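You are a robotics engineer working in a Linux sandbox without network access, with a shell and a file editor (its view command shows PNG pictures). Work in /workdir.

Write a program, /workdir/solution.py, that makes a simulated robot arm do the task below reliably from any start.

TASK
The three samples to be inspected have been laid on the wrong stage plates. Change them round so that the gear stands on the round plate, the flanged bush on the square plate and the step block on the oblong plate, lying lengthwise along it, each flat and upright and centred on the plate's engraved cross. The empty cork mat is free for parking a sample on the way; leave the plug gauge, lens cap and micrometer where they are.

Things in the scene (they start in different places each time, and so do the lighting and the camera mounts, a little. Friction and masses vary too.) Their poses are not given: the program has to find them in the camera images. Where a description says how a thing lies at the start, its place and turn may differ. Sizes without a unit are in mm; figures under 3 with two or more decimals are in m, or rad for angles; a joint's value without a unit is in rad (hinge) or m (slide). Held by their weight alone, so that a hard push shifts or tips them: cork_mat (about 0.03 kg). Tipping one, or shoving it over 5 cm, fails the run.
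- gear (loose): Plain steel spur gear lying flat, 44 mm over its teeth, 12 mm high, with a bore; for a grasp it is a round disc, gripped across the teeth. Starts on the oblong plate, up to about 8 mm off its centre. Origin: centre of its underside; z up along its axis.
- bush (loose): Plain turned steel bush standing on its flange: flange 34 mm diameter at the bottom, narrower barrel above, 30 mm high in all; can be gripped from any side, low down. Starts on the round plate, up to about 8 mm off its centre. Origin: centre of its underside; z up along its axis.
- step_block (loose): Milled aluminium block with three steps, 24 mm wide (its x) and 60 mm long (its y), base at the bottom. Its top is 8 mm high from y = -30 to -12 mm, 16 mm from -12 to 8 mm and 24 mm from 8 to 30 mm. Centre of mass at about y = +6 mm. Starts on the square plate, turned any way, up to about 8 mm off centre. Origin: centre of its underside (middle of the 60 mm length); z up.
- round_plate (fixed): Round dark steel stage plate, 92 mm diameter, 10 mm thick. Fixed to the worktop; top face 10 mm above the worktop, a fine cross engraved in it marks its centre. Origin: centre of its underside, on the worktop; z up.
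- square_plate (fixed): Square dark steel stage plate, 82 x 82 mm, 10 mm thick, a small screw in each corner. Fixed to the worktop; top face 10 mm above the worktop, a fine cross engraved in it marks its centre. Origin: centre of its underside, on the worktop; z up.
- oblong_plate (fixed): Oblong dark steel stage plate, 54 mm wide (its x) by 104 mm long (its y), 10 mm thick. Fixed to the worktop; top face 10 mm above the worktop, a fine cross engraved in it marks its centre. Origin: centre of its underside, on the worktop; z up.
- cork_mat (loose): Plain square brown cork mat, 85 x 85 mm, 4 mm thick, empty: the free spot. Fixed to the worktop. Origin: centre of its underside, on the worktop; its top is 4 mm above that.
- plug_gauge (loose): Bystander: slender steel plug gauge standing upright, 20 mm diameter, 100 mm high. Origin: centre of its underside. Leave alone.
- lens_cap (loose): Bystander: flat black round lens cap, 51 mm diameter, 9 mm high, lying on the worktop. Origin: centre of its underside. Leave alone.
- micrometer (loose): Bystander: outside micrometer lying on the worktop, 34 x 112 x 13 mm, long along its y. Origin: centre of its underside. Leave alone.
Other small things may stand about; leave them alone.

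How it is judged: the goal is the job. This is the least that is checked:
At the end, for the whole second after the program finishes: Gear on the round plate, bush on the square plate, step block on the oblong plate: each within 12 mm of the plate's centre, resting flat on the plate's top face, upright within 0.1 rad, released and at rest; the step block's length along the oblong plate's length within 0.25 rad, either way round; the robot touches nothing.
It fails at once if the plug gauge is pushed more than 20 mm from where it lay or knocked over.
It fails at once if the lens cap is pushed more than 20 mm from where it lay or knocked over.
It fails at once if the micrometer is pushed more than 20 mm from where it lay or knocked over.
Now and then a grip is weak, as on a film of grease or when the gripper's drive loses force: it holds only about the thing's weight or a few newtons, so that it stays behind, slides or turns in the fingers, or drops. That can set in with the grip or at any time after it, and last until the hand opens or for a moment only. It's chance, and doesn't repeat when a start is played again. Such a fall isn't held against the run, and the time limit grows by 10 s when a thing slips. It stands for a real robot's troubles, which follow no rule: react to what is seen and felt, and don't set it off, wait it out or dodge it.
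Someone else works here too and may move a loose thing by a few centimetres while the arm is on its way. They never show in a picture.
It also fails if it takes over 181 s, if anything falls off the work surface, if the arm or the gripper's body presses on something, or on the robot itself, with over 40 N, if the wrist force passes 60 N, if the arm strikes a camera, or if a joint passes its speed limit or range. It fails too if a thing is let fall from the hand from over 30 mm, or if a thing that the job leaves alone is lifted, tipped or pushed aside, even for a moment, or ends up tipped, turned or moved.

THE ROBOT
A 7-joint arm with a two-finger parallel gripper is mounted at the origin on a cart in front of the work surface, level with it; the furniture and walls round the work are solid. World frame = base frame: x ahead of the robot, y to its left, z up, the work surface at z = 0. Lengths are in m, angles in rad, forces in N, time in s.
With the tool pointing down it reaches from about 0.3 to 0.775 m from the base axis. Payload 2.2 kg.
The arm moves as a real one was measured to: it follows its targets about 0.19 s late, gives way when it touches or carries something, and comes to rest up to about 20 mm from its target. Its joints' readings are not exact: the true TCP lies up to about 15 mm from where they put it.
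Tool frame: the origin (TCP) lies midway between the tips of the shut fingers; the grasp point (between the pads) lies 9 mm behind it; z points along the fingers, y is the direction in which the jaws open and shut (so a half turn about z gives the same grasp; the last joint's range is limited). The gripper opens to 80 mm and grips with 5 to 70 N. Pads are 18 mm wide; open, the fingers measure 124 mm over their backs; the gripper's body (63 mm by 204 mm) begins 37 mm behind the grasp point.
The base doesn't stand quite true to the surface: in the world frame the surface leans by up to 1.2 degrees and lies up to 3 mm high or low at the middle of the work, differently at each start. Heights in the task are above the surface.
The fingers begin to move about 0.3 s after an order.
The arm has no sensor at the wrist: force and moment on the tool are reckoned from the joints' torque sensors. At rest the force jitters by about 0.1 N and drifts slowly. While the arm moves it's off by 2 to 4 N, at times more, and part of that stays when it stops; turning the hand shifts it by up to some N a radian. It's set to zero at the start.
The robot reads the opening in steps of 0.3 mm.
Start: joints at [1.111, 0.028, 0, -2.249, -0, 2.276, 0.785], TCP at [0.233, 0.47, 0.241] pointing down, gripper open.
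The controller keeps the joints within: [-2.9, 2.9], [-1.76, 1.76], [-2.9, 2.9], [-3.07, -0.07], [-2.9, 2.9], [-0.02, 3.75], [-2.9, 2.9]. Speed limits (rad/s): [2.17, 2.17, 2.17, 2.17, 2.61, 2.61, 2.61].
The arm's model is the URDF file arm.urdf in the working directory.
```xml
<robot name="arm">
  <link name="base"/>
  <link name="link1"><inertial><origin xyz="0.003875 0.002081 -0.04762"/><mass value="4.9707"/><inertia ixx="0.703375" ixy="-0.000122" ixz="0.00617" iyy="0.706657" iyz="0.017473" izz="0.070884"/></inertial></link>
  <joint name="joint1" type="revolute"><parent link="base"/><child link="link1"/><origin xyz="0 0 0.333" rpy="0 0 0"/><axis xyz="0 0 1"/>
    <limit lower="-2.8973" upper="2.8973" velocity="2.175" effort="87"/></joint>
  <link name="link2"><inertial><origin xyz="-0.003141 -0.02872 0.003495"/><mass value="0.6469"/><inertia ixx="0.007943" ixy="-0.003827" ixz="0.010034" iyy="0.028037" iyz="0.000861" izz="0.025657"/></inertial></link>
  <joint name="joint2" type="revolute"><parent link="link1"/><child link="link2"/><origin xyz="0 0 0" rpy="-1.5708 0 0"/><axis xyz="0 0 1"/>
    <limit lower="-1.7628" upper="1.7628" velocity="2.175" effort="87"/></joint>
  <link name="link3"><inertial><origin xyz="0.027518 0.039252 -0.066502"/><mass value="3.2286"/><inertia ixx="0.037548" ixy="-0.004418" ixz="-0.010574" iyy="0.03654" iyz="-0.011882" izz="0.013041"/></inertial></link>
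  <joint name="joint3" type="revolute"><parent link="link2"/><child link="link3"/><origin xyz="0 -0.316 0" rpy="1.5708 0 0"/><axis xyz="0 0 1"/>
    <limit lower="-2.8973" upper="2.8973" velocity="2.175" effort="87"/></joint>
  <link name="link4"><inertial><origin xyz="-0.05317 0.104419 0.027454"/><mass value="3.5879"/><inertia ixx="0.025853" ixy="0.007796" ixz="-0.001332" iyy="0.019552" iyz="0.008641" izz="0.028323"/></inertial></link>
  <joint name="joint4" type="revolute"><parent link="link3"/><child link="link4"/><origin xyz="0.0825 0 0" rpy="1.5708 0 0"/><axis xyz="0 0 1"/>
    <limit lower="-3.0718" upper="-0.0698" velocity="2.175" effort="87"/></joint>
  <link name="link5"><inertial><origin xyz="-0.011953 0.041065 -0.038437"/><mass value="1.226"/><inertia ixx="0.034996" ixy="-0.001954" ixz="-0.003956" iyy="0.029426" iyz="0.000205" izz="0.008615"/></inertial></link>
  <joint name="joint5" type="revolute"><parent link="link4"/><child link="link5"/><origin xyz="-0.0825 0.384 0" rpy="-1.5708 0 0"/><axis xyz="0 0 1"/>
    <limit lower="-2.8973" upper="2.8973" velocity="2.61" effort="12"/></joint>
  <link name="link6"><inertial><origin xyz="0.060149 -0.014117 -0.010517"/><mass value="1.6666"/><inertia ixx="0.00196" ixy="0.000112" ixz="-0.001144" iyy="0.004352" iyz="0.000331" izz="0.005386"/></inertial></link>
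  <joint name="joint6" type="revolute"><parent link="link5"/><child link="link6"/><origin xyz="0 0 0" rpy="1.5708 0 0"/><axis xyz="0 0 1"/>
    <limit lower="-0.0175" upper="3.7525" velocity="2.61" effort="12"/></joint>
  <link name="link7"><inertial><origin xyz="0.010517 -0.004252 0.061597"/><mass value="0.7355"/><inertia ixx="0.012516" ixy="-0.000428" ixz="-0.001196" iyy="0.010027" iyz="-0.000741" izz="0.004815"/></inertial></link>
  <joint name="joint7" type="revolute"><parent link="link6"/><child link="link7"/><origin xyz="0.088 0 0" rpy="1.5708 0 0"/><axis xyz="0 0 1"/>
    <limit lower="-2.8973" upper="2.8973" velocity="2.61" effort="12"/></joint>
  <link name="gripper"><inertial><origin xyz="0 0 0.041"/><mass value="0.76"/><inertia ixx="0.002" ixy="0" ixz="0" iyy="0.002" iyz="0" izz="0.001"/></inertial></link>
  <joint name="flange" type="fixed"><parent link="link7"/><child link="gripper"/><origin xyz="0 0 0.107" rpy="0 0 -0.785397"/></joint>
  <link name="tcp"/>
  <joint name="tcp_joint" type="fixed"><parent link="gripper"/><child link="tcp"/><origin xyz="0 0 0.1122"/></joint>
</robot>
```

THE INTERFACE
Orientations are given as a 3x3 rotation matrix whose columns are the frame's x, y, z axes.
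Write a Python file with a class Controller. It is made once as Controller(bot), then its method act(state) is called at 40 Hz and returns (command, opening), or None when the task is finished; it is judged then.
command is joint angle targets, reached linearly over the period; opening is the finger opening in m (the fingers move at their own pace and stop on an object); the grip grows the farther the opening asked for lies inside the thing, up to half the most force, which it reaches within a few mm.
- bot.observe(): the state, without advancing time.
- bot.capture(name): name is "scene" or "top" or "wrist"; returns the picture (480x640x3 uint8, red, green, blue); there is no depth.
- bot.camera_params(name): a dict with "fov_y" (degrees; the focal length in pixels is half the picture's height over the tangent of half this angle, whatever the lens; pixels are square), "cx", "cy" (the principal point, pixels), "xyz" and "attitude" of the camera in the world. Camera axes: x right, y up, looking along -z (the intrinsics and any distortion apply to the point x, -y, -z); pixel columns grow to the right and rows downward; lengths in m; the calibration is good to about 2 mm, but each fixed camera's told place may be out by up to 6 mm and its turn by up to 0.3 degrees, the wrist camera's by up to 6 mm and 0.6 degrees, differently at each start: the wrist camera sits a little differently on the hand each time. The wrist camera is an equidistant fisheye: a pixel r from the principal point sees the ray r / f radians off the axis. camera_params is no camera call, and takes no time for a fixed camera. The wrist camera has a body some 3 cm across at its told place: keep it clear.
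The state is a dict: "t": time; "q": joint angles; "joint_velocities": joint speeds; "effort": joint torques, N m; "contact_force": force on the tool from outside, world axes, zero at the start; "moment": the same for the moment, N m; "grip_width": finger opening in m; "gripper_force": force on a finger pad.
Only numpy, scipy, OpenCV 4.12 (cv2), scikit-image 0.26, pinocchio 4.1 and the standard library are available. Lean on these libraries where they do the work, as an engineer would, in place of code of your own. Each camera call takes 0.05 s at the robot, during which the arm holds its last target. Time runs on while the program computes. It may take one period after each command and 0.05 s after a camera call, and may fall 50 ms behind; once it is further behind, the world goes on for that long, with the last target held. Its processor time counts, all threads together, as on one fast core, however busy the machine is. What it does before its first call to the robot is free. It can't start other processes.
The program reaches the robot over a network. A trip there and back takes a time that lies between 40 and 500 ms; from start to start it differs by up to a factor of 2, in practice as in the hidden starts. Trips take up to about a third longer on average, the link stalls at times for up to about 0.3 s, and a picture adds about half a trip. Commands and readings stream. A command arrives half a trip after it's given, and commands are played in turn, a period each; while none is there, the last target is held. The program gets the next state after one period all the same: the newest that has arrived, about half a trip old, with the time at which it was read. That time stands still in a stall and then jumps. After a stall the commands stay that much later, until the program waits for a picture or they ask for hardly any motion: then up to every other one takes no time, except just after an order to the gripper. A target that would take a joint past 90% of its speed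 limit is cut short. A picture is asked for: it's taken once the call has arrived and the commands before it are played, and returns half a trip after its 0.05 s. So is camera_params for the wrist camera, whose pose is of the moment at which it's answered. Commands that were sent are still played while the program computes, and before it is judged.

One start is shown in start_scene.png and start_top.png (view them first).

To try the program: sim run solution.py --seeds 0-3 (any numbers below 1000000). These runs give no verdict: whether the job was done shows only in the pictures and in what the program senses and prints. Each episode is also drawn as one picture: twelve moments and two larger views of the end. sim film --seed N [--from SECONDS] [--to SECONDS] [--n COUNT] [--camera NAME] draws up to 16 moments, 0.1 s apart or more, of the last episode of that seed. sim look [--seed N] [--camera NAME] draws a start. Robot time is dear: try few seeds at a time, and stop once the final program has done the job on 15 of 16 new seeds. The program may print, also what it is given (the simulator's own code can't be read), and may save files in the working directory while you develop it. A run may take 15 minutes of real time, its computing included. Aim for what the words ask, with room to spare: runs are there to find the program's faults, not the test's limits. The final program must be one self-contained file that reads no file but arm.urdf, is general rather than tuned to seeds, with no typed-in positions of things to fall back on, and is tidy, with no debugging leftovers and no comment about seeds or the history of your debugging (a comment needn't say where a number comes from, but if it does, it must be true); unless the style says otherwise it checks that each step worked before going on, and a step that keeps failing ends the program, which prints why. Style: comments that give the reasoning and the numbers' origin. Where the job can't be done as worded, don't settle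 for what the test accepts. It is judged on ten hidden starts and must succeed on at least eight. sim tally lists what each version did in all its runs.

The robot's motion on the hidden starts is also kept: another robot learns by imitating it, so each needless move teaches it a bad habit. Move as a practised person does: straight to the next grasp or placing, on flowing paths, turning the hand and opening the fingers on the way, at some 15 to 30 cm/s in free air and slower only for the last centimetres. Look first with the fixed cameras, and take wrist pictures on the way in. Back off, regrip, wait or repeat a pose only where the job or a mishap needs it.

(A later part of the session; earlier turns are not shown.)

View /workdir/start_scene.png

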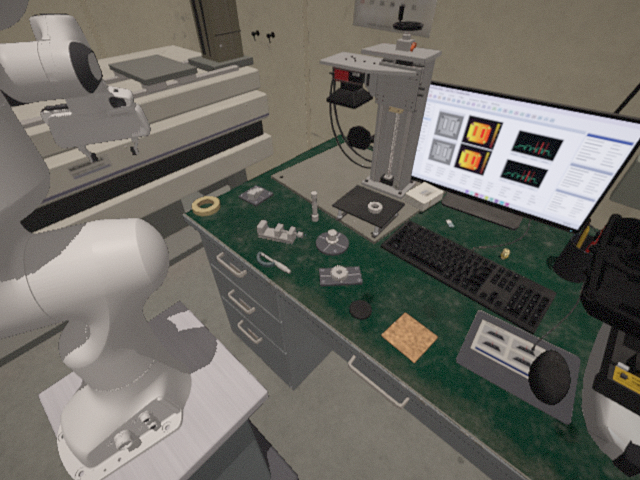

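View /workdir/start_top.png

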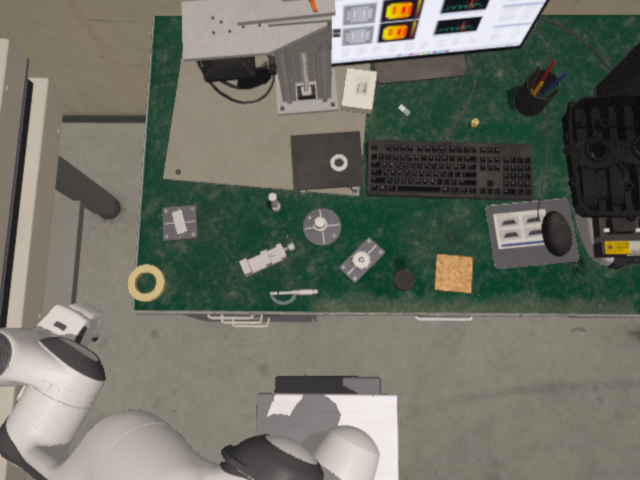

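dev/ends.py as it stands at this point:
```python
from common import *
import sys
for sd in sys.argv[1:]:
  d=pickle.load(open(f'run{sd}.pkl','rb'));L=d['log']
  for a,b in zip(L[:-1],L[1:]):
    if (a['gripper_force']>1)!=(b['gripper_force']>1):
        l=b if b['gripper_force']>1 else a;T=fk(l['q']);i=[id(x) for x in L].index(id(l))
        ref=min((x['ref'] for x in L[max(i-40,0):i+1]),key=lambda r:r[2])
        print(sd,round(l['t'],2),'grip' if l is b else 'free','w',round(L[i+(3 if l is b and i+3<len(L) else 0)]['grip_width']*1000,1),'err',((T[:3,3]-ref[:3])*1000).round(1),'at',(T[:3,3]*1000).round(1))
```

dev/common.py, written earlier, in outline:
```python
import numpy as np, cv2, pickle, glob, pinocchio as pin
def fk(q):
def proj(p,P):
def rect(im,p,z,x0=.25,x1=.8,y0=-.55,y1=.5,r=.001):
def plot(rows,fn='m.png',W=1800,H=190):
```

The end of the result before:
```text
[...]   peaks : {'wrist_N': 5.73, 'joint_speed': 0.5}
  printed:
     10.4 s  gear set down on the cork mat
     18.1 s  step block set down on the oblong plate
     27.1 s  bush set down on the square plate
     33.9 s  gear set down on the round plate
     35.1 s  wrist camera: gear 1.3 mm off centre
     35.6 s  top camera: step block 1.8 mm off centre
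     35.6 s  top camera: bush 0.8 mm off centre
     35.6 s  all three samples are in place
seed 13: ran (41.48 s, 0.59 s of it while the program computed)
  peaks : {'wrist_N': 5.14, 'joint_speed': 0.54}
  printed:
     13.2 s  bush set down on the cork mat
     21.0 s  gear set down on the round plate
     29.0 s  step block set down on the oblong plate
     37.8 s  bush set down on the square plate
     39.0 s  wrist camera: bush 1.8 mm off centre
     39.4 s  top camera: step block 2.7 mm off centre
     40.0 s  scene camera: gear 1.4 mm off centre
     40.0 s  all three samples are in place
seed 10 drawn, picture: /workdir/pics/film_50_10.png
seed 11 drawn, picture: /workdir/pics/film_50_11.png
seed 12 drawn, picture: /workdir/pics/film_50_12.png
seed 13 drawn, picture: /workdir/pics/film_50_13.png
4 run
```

```bash
cd /workdir/dev; python show.py 11; python ends.py 11 12
```

View /workdir/dev/m.png

View /workdir/pics/film_50_12.png

```text
3 wrist 4.3 err [-0.  -0.1 -0.3] -0.001 0.001  | round plate 0.98 [448.5  16.1   2. ] tilt 0.02 | bush 0.93 [457.    9.8  13.3] tilt 0.04
4 wrist 7.5 err [-0.2 -0.1 -0. ] -0.001 0.001  | round plate 0.97 [448.4  15.5   1.6] tilt 0.02 | bush 0.95 [460.2   8.   13.2] tilt 0.04
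5 wrist 10.6 err [-0.3 -0.1  0.1] -0.001 0.0  | round plate 0.97 [448.3  15.4   1.6] tilt 0.02 | bush 0.92 [464.3   6.4  13.2] tilt 0.04
6 wrist 14.3 err [0.4 0.2 0.8] 0.0 0.001  | bush 0.99 [ 0.4  0.1 -0.2] tilt 0.05 | cork mat 0.97 [579.2 277.5   3.9] tilt 0.04
7 wrist 18.2 err [ 0.   0.  -0.3] -0.0 0.001  | oblong plate 0.83 [ 555.3 -142.4    4.9] tilt 0.03 | gear 0.96 [ 558.9 -140.7   16.8] tilt 0.03
8 wrist 21.5 err [-0.4  0.1 -0.4] 0.0 0.001  | gear 0.94 [ 0.5 -0.2 -1. ] tilt 0.05 | round plate 0.95 [448.   16.3   2.2] tilt 0.02
9 wrist 25.2 err [ 0.3 -0.1 -0.1] 0.0 0.001  | square plate 0.91 [ 467.3 -337.7    5.7] tilt 0.03 | step block 0.96 [ 471.9 -337.1   16.7] tilt 0.01
10 wrist 28.9 err [-1.   0.5 -1.9] 0.0 0.005  | step block 0.97 [ 7.9 -0.2 -9.7] tilt 0.03 | oblong plate 0.96 [ 555.6 -142.2    5.3] tilt 0.01
11 wrist 33.0 err [-0.1 -0.1 -0.2] 0.001 0.001  | cork mat 0.94 [580.6 277.2   3.7] tilt 0.03 | bush 0.96 [581.8 277.6   8.2] tilt 0.04
12 wrist 38.0 err [-0.6  0.3  0.2] -0.0 0.004  | bush 0.88 [ 0.4 -0.2 -1.3] tilt 0.05 | square plate 0.90 [ 469.  -337.6    6. ] tilt 0.02
13 wrist 40.2 err [-2.7  1.4 -0.3] 0.001 0.006  | square plate 0.92 [ 469.1 -337.9    6.1] tilt 0.03 | bush 0.87 [ 469.4 -338.4   16.5] tilt 0.04
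14 top 40.6 err [-2.7  1.4 -0.3] 0.001 0.006 
11 5.53 grip w 31.4 err [-0.1  0.1 -0.1] at [457.    9.5  13.8]
11 6.11 free w 25.4 err [ 1.9  0.2 19.8] at [459.    9.6  33.6]
11 8.72 grip w 31.4 err [ 0.   0.1 -0.2] at [460.2   7.7  13.4]
11 9.23 free w 25.4 err [ 2.8  0.2 20.2] at [462.9   7.7  33.8]
11 11.82 grip w 31.4 err [-0.   0.1 -0. ] at [464.2   6.   13.5]
11 15.68 free w 32.6 err [0.7 0.1 1.6] at [579.9 277.2   8.7]
11 19.31 grip w 42.8 err [-0.2  0.2 -0. ] at [ 558.5 -141.    17.3]
11 22.76 free w 43.1 err [ 0.7 -0.3  1.8] at [448.2  15.4  14.1]
11 26.37 grip w 23.6 err [0.1 0.2 0.1] at [ 463.9 -337.2   26.2]
11 30.25 free w 23.6 err [ 0.4 -0.1  2.7] at [ 556.2 -150.    26.4]
11 34.12 grip w 31.4 err [-0.2  0.   0. ] at [581.6 277.7   9.4]
11 39.31 free w 32.3 err [-0.2 -0.3  1.9] at [ 468.9 -338.4   18.2]
12 5.98 grip w 42.8 err [-0.1  0.1  0.1] at [571.2 291.9  19.1]
12 10.65 free w 42.8 err [ 0.5 -0.   0.6] at [463.2 -82.3  13.4]
12 14.12 grip w 23.6 err [1.2 0.1 1.6] at [564.8  18.2  30.8]
12 18.37 free w 23.9 err [1.1 0.6 2.4] at [565.6 287.7  30.3]
12 23.14 grip w 32.0 err [0.1 0.  0.2] at [ 539.5 -346.4   24.3]
12 27.43 free w 33.2 err [ 0.8 -0.2  1.6] at [563.   29.   20.4]
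12 30.28 grip w 42.8 err [ 0.3 -0.  -0.1] at [463.6 -82.9  13.9]
12 34.2 free w 43.1 err [ 0.6 -0.8  2.7] at [ 534.1 -348.6   25.5]
```

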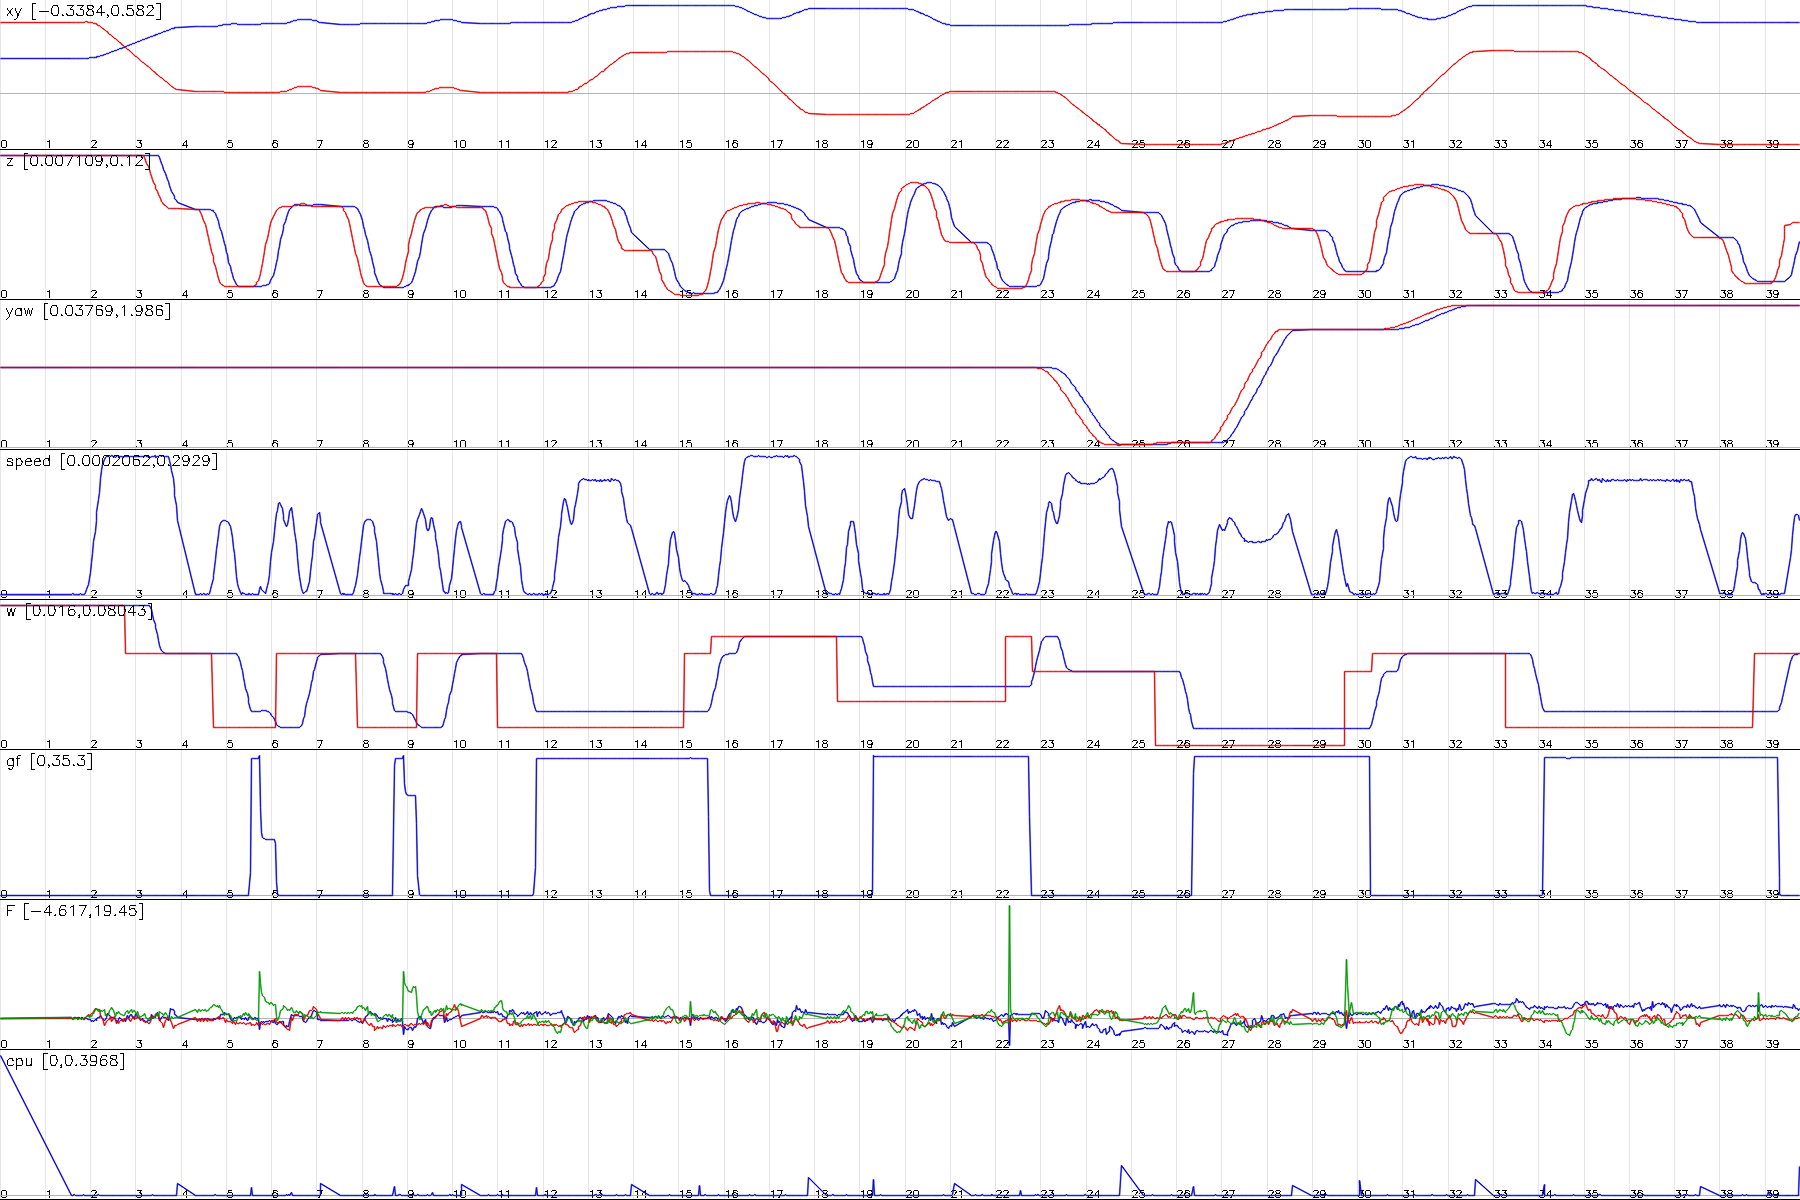

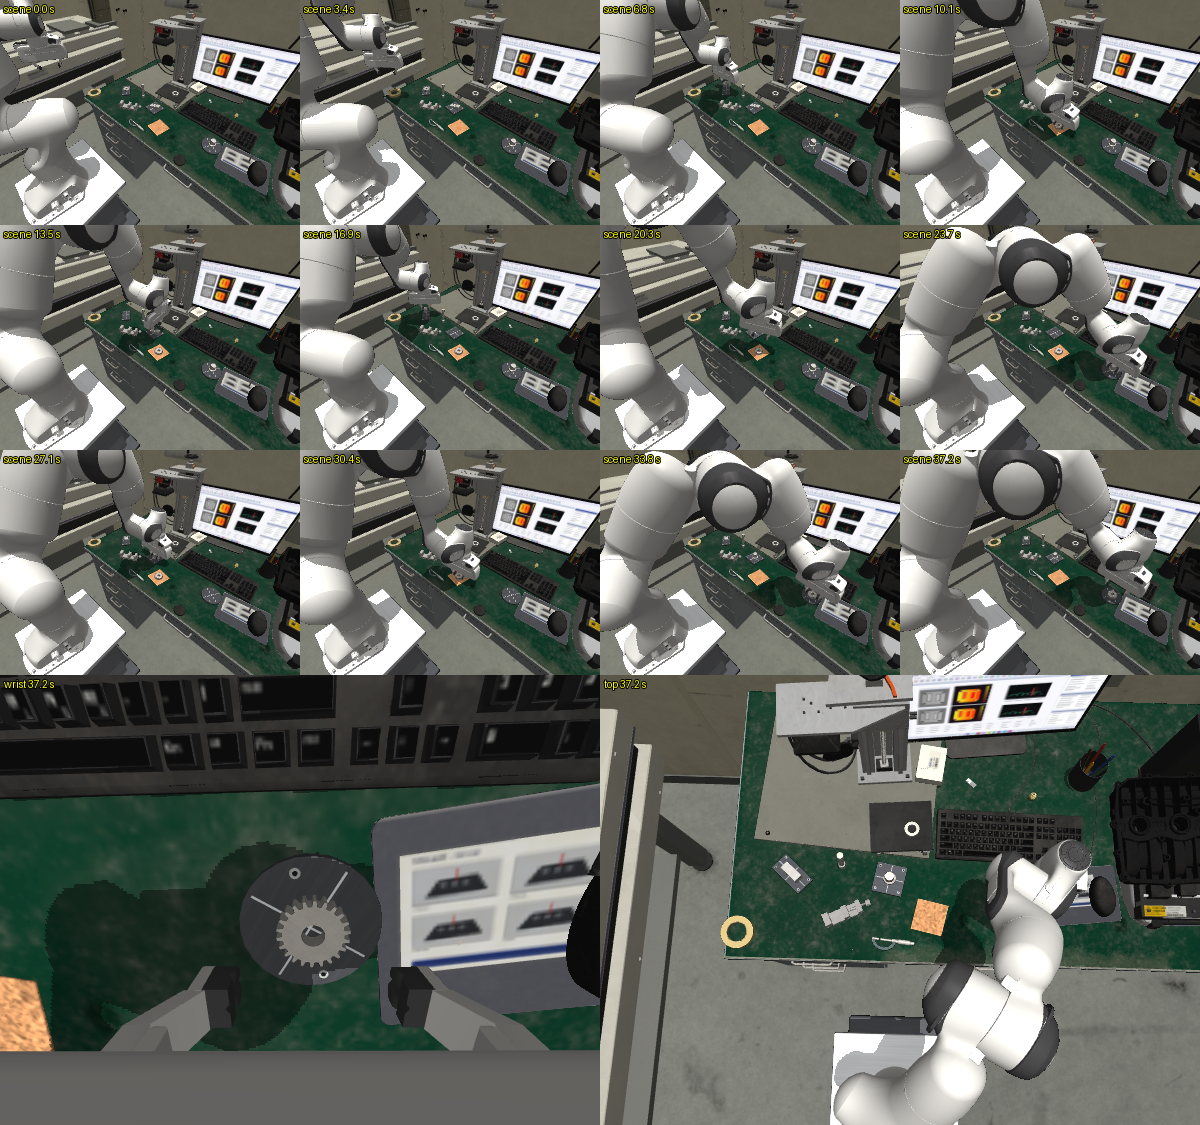

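```bash
cd /workdir/dev; python - <<'E'
from common import *
d=pickle.load(open('run12.pkl','rb'))
for l in d['log']:
    if 13.55<l['t']<14.7:print(round(l['t'],2),(fk(l['q'])[:3,3]*1000).round(1),(l['ref'][:3]*1000).round(1),round(l['ref'][3],2),l['contact_force'].round(1),round(l['gripper_force']))
E
cat > plans.py <<'E'
from common import *
import os,time
os.chdir('/workdir');exec(open('solution.py').read())
ims=[]
for f in sorted(glob.glob('dev/s0_*.pkl')):
    d=pickle.load(open(f,'rb'))
    class B:
        def observe(s):return d['st']
    c=Controller(B());c.bench=Bench(View(d['top'],d['top_p']),View(d['scene'],d['scene_p']))
    for s,p in START.items():c.where[s]=roughly(c.bench.top,s,on_top(p,pose(c.bench.stations[p][:3,3])),.016).pose
    im=rect(d['top'],d['top_p'],0.01,.30,.76,-.47,.47,.002);P=lambda p:(int((.47-p[1])/.002),int((.76-p[0])/.002));out=f[-7:-4];tm=0
    while len(c.done)<3:
        s,st=c.next_move();pl=c.plan(s,st,c.where,c.arm.at[3]);t=time.process_time()
        a=c.route(pl.pick+[0,0,HOVER,0],hand_boxes(pl.grasp.opening));c.drift.add(0,np.zeros(3),np.zeros(3));c.arm.at=pl.pick;t1=time.process_time()
        bx=hand_boxes(pl.grasp.width,s,pl.grasp);b=c.route(pl.place+[0,0,LOW_HOVER,0],bx,s);c.arm.at=pl.place;tm=max(tm,t1-t,time.process_time()-t1)
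        rm=clearance(b[::4],bx,c.obstacles(c.where,s)).min()
        out+=f" | {s.name[:4]}{'L' if pl.grasp.cost else ' '} room {pl.room*1000:3.0f} z {min(a[:,2].max(),.199)*1000:3.0f} {(b[:,2].max()-pl.grasp.spot[2])*1000:3.0f} r {rm*1000:3.0f} turn {abs(a[0,3]-a[-1,3]):.1f} {abs(b[0,3]-b[-1,3]):.1f}"
        cv2.polylines(im,[np.int32([P(p) for p in a])],0,(0,200,255));cv2.polylines(im,[np.int32([P(p) for p in b])],0,(255,0,0))
        for r in (pl.pick,pl.place):cv2.polylines(im,[np.int32([P(p) for p in carry(pose(r[:3],r[3]),loop(rectangle(-.032,.032,-.102,.102),0))])],0,(255,255,0))
        c.where[s]=pose(c.spot_on(st)[:3,3],pl.place[3]-(pl.grasp.turn or 0))
        if st is not MAT:c.done.add(s)
    print(out,round(tm,2));ims.append(im)
montage(ims,4,'dev/m2.png')
E
OMP_NUM_THREADS=1 python plans.py
```

View /workdir/dev/m2.png

```text
13.56 [563.5  19.2  57.7] [563.7  18.1  29.2] 1.64 [-2.2 -0.6  1.4] 0
13.58 [563.4  18.8  54. ] [563.7  18.1  29.2] 1.64 [-1.2 -0.8  0.8] 0
13.61 [563.2  18.4  50.3] [563.7  18.1  29.2] 1.64 [-0.8 -0.9  0.9] 0
13.63 [563.2  18.2  46.7] [563.7  18.1  29.2] 1.64 [-1.2 -0.7  0.8] 0
13.66 [563.1  18.2  43.1] [563.7  18.1  29.2] 1.64 [-1.2 -0.7  0.4] 0
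13.68 [563.2  18.2  40.9] [563.7  18.1  29.2] 1.64 [-1.3 -0.8 -0.2] 0
13.71 [563.2  18.2  36.9] [563.7  18.1  29.2] 1.64 [-1.7 -0.5 -0.7] 0
13.73 [563.3  18.2  34.5] [563.7  18.1  29.2] 1.64 [-1.4 -0.6 -0.6] 0
13.76 [563.4  18.2  32.5] [563.7  18.1  29.2] 1.64 [-1.3 -0.5 -0.8] 0
13.78 [563.5  18.2  31. ] [563.7  18.1  29.2] 1.64 [-15.1  -0.2  19.2] 0
13.81 [564.4  18.2  30.7] [563.7  18.1  29.2] 1.64 [-0.6 -0.1  1.6] 0
13.82 [564.6  18.2  30.7] [563.7  18.1  29.2] 1.64 [-0.9 -0.4  0.9] 0
13.85 [564.7  18.2  30.8] [563.7  18.1  29.2] 1.64 [-1.2 -0.2  0.7] 0
13.88 [564.8  18.2  30.8] [563.7  18.1  29.2] 1.64 [-1.   0.1  0.9] 0
13.91 [564.9  18.2  30.8] [563.7  18.1  29.2] 1.64 [-1.4 -0.3  0.8] 0
13.93 [564.9  18.2  30.8] [563.7  18.1  29.2] 1.64 [-1.3 -0.1  0.8] 0
13.96 [564.9  18.2  30.8] [563.7  18.1  29.2] 1.64 [-1.2 -0.   0.8] 0
13.98 [564.9  18.2  30.8] [563.7  18.1  29.2] 1.64 [-1.1 -0.2  0.9] 0
14.01 [564.9  18.2  30.8] [563.7  18.1  29.2] 1.64 [-1.1 -0.3  0.7] 0
14.03 [564.9  18.2  30.9] [563.7  18.1  29.2] 1.64 [-1.3 -0.1  0.8] 0
14.06 [564.9  18.2  30.8] [563.7  18.1  29.2] 1.64 [-1.3 -0.2  0.9] 0
14.08 [564.9  18.2  30.8] [563.7  18.1  29.2] 1.64 [-1.7 -0.3  1.6] 1
14.11 [564.8  18.2  30.8] [563.7  18.1  29.2] 1.64 [-0.6 -0.3  0.9] 0
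14.12 [564.8  18.2  30.8] [563.7  18.1  29.3] 1.64 [-1.3  0.1  1.7] 32
14.15 [564.8  18.2  30.8] [563.7  18.1  29.4] 1.64 [-1.3  0.1  1.6] 35
14.18 [564.8  18.2  30.8] [563.7  18.1  29.7] 1.64 [-1.3  0.   1.4] 35
14.21 [564.8  18.2  30.8] [563.7  18.1  30.2] 1.64 [-1.2 -0.   1.4] 35
14.22 [564.8  18.2  30.8] [563.7  18.1  31.1] 1.64 [-1.2  0.   1.4] 35
14.25 [564.8  18.2  30.8] [563.7  18.2  32.5] 1.64 [-1.3 -0.   1.3] 35
14.28 [564.8  18.2  30.8] [563.6  18.2  34.4] 1.64 [-1.3 -0.   1.4] 35
14.31 [564.8  18.2  30.8] [563.6  18.2  36.9] 1.64 [-1.2 -0.   1.5] 35
14.33 [564.8  18.2  30.8] [563.6  18.2  40. ] 1.64 [-1.3  0.1  1.4] 35
14.36 [564.8  18.2  30.8] [563.6  18.3  43.6] 1.64 [-1.3  0.   1.5] 35
14.38 [564.8  18.2  30.8] [563.5  18.4  47.8] 1.64 [-1.3 -0.1  1.6] 35
14.4 [564.8  18.2  30.8] [563.5  18.5  52.5] 1.64 [-1.3 -0.   1.4] 35
14.43 [564.8  18.2  30.8] [563.3  18.8  57.5] 1.64 [-1.2 -0.1  1.5] 35
14.45 [564.8  18.2  30.8] [563.1  19.3  62.6] 1.64 [-1.3  0.1  1.4] 35
14.47 [564.8  18.2  30.8] [562.7  20.   67.4] 1.64 [-1.4 -0.   1.4] 35
14.51 [564.8  18.2  30.8] [562.1  21.1  71.8] 1.64 [-1.3  0.   1.4] 35
14.53 [564.8  18.2  30.8] [561.4  22.5  75.7] 1.63 [-1.4  0.1  1.4] 35
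14.55 [564.9  18.2  30.9] [560.5  24.2  79. ] 1.63 [-0.8 -0.   0.3] 35
14.57 [564.8  18.2  30.9] [559.4  26.3  81.9] 1.63 [-0.9 -0.  -0.3] 35
14.59 [564.6  18.2  31. ] [558.1  28.8  84.3] 1.62 [-1.  -0.  -0.9] 35
14.62 [564.3  18.2  31.4] [556.5  31.8  86.4] 1.61 [-1.1  0.  -1.5] 35
14.65 [564.   18.2  32. ] [554.7  35.3  88.1] 1.61 [-0.8  0.2 -1.6] 35
14.68 [563.8  18.2  33.1] [552.7  39.4  89.5] 1.6 [-0.9  0.2 -2.3] 35
000 | bush  room  17 z 199  93 r  16 turn 0.0 0.5 | gear  room  16 z  79 113 r  16 turn 0.5 0.0 | step  room  45 z  80  54 r  22 turn 0.8 1.7 | bush  room  18 z  80  52 r  42 turn 0.9 0.0 0.04
001 | bush  room  19 z 199  80 r  19 turn 0.3 0.5 | gear  room  36 z  79  80 r  19 turn 0.5 0.0 | step  room  34 z  80  80 r  37 turn 0.1 0.2 | bush  room  33 z  79  53 r  52 turn 0.5 0.0 0.01
002 | bush  room  24 z 199  68 r  24 turn 0.9 0.0 | gear  room  22 z  79  80 r  32 turn 0.0 0.0 | step  room  25 z  80  80 r  25 turn 0.2 0.9 | bush  room  30 z  79  53 r  32 turn 0.5 0.0 0.02
003 | step  room   6 z 199  80 r   5 turn 0.4 0.1 | bush  room  35 z  79  54 r  18 turn 0.7 0.0 | gear  room  14 z  80  79 r  16 turn 0.0 0.0 | step  room  26 z  79  54 r  39 turn 0.7 0.7 0.05
004 | gear  room  26 z 199  93 r  24 turn 0.2 0.0 | step  room  14 z  79  80 r  14 turn 0.3 0.5 | bush  room  26 z  93  54 r  42 turn 0.5 0.7 | gear  room  32 z  79  54 r  46 turn 0.3 0.0 0.02
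005 | bush  room  12 z 199 113 r  12 turn 0.2 0.0 | gear  room  18 z  80 143 r  18 turn 0.2 0.0 | step  room  36 z  93  53 r  47 turn 1.4 0.8 | bush  room  30 z  80  53 r  49 turn 0.0 0.0 0.06
006 | bush  room  19 z 199  80 r  22 turn 0.2 0.8 | gear  room  31 z  78  80 r  27 turn 0.0 0.0 | step  room  34 z  80  54 r  31 turn 1.3 1.0 | bush  room  14 z  79  53 r  21 turn 0.0 0.2 0.01
007 | bush  room  15 z 199  80 r  21 turn 0.3 0.0 | gear  room  31 z  80  80 r  21 turn 0.0 0.0 | step  room  27 z  80  68 r  39 turn 0.4 0.7 | bush  room  15 z  80  53 r  15 turn 0.3 1.0 0.03
008 | step  room  64 z 199  80 r  28 turn 0.3 0.1 | bush  room  44 z  80  53 r  44 turn 0.5 0.0 | gear  room  12 z  80  54 r  18 turn 0.0 0.0 | step  room  10 z  80  80 r  23 turn 0.5 1.6 0.03
009 | gear  room  26 z 199  80 r  32 turn 0.0 0.0 | step  room 100 z  80  80 r  31 turn 0.5 0.4 | bush  room  43 z  80  54 r  43 turn 0.0 0.0 | gear  room  26 z  80  68 r  26 turn 0.9 0.0 0.02
010 | gear  room  24 z 199 143 r  24 turn 0.3 0.0 | step  room  18 z  80  80 r  37 turn 0.3 1.2 | bush  room  45 z  79  53 r  62 turn 0.0 0.0 | gear  room  16 z  80  68 r  16 turn 0.5 0.0 0.05
011 | bush  room  36 z 199  80 r  21 turn 0.0 0.0 | gear  room  37 z  80  53 r  48 turn 0.0 0.0 | step  room  42 z  80  54 r  49 turn 1.1 1.6 | bush  room  29 z  93  80 r  21 turn 0.3 0.0 0.01
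012 | gear  room  22 z 199  93 r  21 turn 1.0 0.0 | step  room   8 z  79  80 r   8 turn 1.6 0.9 | bush  room  13 z  93  54 r  13 turn 0.7 0.2 | gear  room  12 z  79  54 r  37 turn 0.0 0.0 0.03
013 | bush  room  52 z 199 113 r  23 turn 0.2 0.0 | gear  room  26 z  80  80 r  26 turn 0.0 0.0 | step  room  14 z  79  53 r  37 turn 1.0 1.9 | bush  room  51 z  80  80 r  21 turn 0.0 0.0 0.02
014 | gear  room  16 z 199  93 r  15 turn 0.2 0.0 | step  room  19 z  79  80 r  19 turn 1.2 0.9 | bush  room  12 z  80  54 r  33 turn 0.7 0.2 | gear  room  20 z  79  52 r  20 turn 0.3 0.0 0.05
015 | bush  room  31 z 199  80 r  21 turn 0.0 0.0 | gear  room  16 z  80  53 r  16 turn 1.0 0.0 | step  room  24 z  79  54 r  38 turn 0.7 1.2 | bush  room  32 z  80  93 r  21 turn 0.2 0.0 0.02
016 | step  room  53 z 199  80 r  28 turn 0.1 0.1 | bush  room  28 z  79  80 r  22 turn 0.2 0.0 | gear  room  42 z  80  68 r  44 turn 0.2 0.0 | step  room  51 z  79  53 r  51 turn 0.0 1.5 0.01
017 | bush  room  18 z 199  93 r  17 turn 0.2 0.0 | gear  room  18 z  80  93 r  17 turn 0.0 0.0 | step  room  20 z  80  54 r  27 turn 0.1 0.8 | bush  room  32 z  80  53 r  43 turn 0.3 0.0 0.05
018 | step  room  33 z 199  68 r  18 turn 1.3 0.1 | bush  room  21 z  79  80 r  28 turn 0.2 0.0 | gear  room  31 z  80  54 r  29 turn 0.3 0.0 | step  room  33 z  79  53 r  37 turn 0.5 0.8 0.01
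019 | step  room  41 z 199  80 r  27 turn 0.5 0.2 | bush  room  19 z  79  80 r  19 turn 0.5 0.0 | gear  room  17 z  80  54 r  20 turn 0.7 0.5 | step  room  21 z  78  54 r  36 turn 0.7 1.1 0.01
020 | gear  room  16 z 199  68 r  16 turn 1.0 0.0 | step  room  20 z  79  53 r  21 turn 1.2 1.3 | bush  room  58 z  80  80 r  20 turn 0.3 0.0 | gear  room  36 z  79  80 r  19 turn 0.0 0.0 0.02
021 | gear  room  33 z 199  80 r  19 turn 0.3 0.2 | step  room  40 z  79  80 r  30 turn 0.6 0.9 | bush  room  73 z  80  53 r  73 turn 0.2 0.0 | gear  room  29 z  79  54 r  31 turn 0.3 0.0 0.01
022 | step  room  42 z 199  80 r  27 turn 0.9 0.5 | bush  room  40 z  78 113 r  19 turn 0.2 0.0 | gear  room  30 z  80  53 r  32 turn 0.0 0.0 | step  room  26 z  79  54 r  37 turn 0.2 0.9 0.03
023 | bush  room  14 z 199  80 r  30 turn 0.7 0.0 | gear  room  25 z  80  53 r  41 turn 1.0 0.0 | step  room  70 z  80  53 r  70 turn 1.3 0.9 | bush  room  14 z  80  80 r  14 turn 0.0 0.3 0.01
024 | stepL room   3 z 199 143 r   3 turn 0.1 0.1 | bush  room  14 z  80  53 r  14 turn 1.0 0.0 | gear  room  39 z  80  53 r  65 turn 0.0 0.0 | step  room  50 z  80  80 r  31 turn 0.6 0.5 0.03
025 | step  room  61 z 199  80 r  25 turn 1.5 0.4 | bush  room  61 z  79  80 r  23 turn 0.7 0.0 | gear  room  53 z  80  52 r  53 turn 0.0 0.0 | step  room  48 z  79  53 r  68 turn 0.7 1.3 0.01
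026 | bush  room  22 z 199  80 r  18 turn 0.2 0.5 | gear  room  23 z  80  53 r  33 turn 0.5 0.0 | step  room  26 z  80  54 r  13 turn 0.1 0.5 | bush  room  16 z  80  80 r  18 turn 0.2 0.0 0.01
027 | gear  room  45 z 199  80 r  21 turn 0.0 0.0 | step  room  26 z  79  80 r  31 turn 1.3 0.2 | bush  room  17 z  80  54 r  44 turn 0.0 0.0 | gear  room  42 z  79  53 r  60 turn 0.2 0.0 0.02
028 | step  room  13 z 199  80 r  18 turn 1.2 0.0 | bush  room  38 z  93  54 r  38 turn 0.0 0.3 | gear  room  41 z  80  78 r  68 turn 0.0 0.0 | step  room  13 z  80  80 r  13 turn 0.3 1.4 0.02
029 | bush  room  16 z 199  80 r  16 turn 0.9 0.0 | gear  room  33 z  80  53 r  36 turn 0.2 0.0 | step  room  70 z  80  52 r  60 turn 0.7 0.2 | bush  room  13 z  93  80 r  13 turn 0.7 0.3 0.03
```

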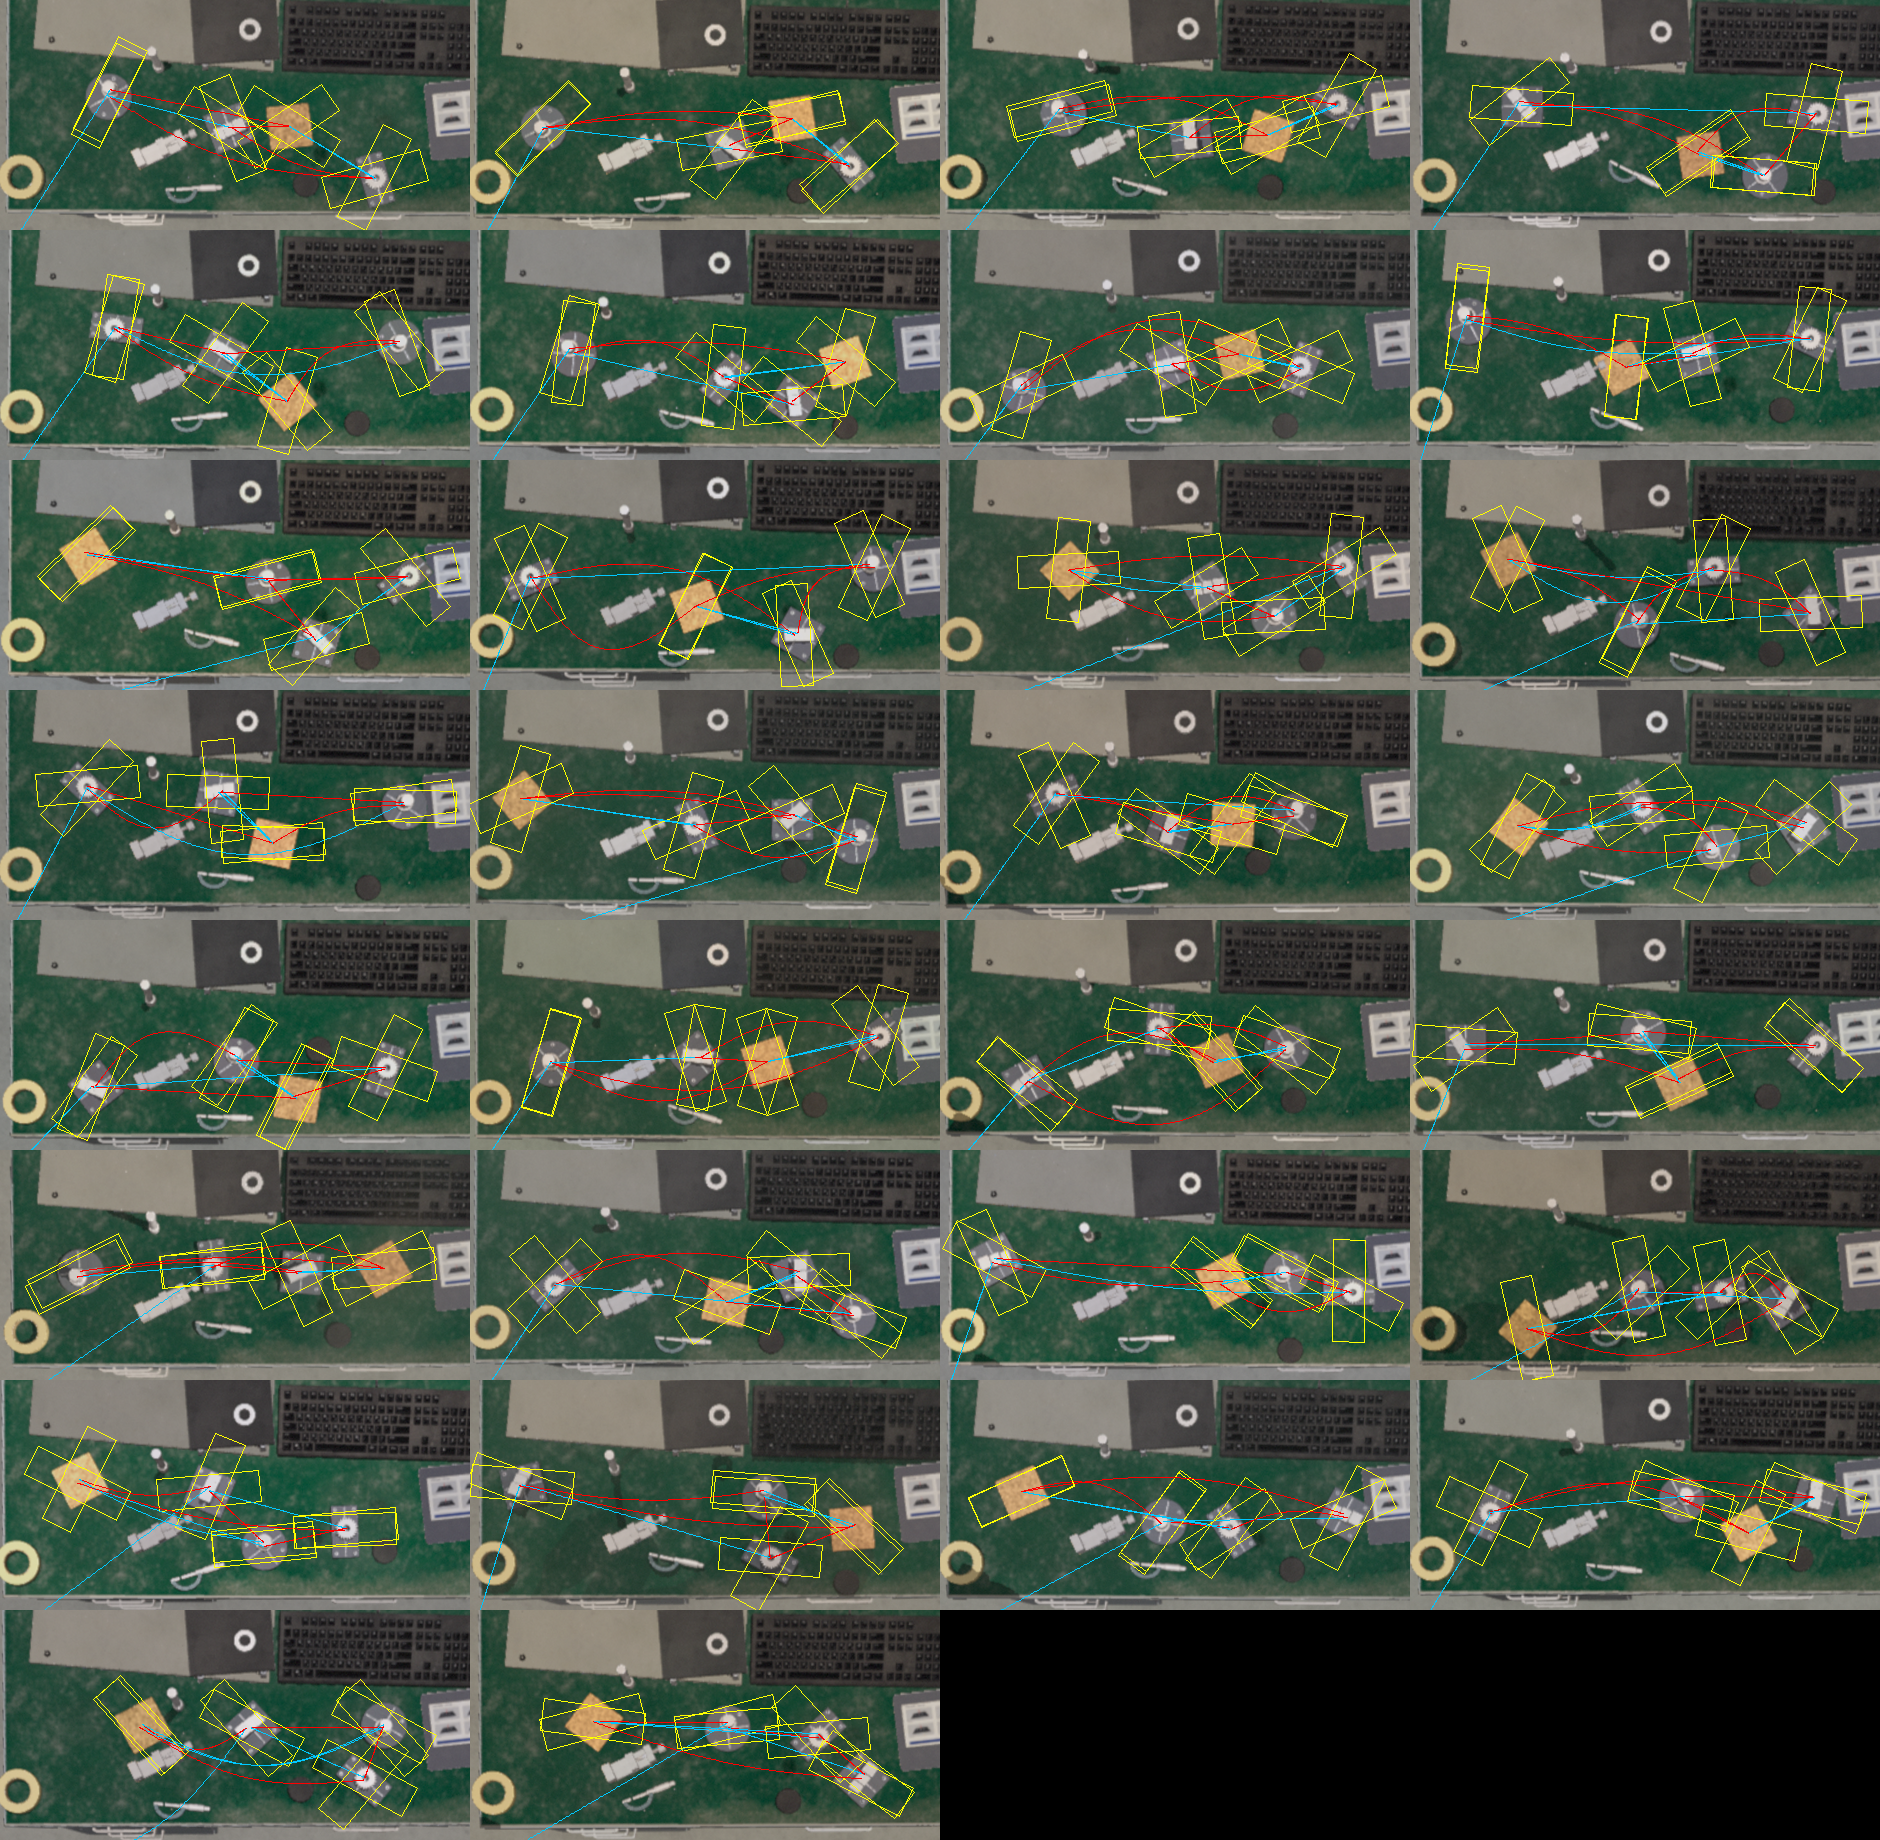

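```bash
cd /workdir/dev; python - <<'E'
from common import *
Ds=[pickle.load(open(f,'rb')) for f in sorted(glob.glob('s0_*.pkl'))]
ims=[]
for z in (0.05,0.06,0.07,0.08):
    a,b=[np.mean([rect(d[k],d[k+'_p'],z,.58,.76,-.1,.13,.0005).astype(float) for d in Ds],0).mean(2) for k in('top','scene')]
    im=np.uint8(np.dstack([a,b,b]).clip(0,255));cv2.putText(im,str(z),(5,20),0,.7,(255,255,0),2);ims.append(im)
montage(ims,4,'m.png')
d=pickle.load(open('run12.pkl','rb'));montage([p['im'] for p in d['pics'][5:9]],2,'m2.png')
E
cd ..; sim film --seed 12 --from 13.7 --to 14.0 --n 2 --camera scene
```

View /workdir/dev/m.png

View /workdir/dev/m2.png

```text
picture: /workdir/pics/part_1_12.png
```

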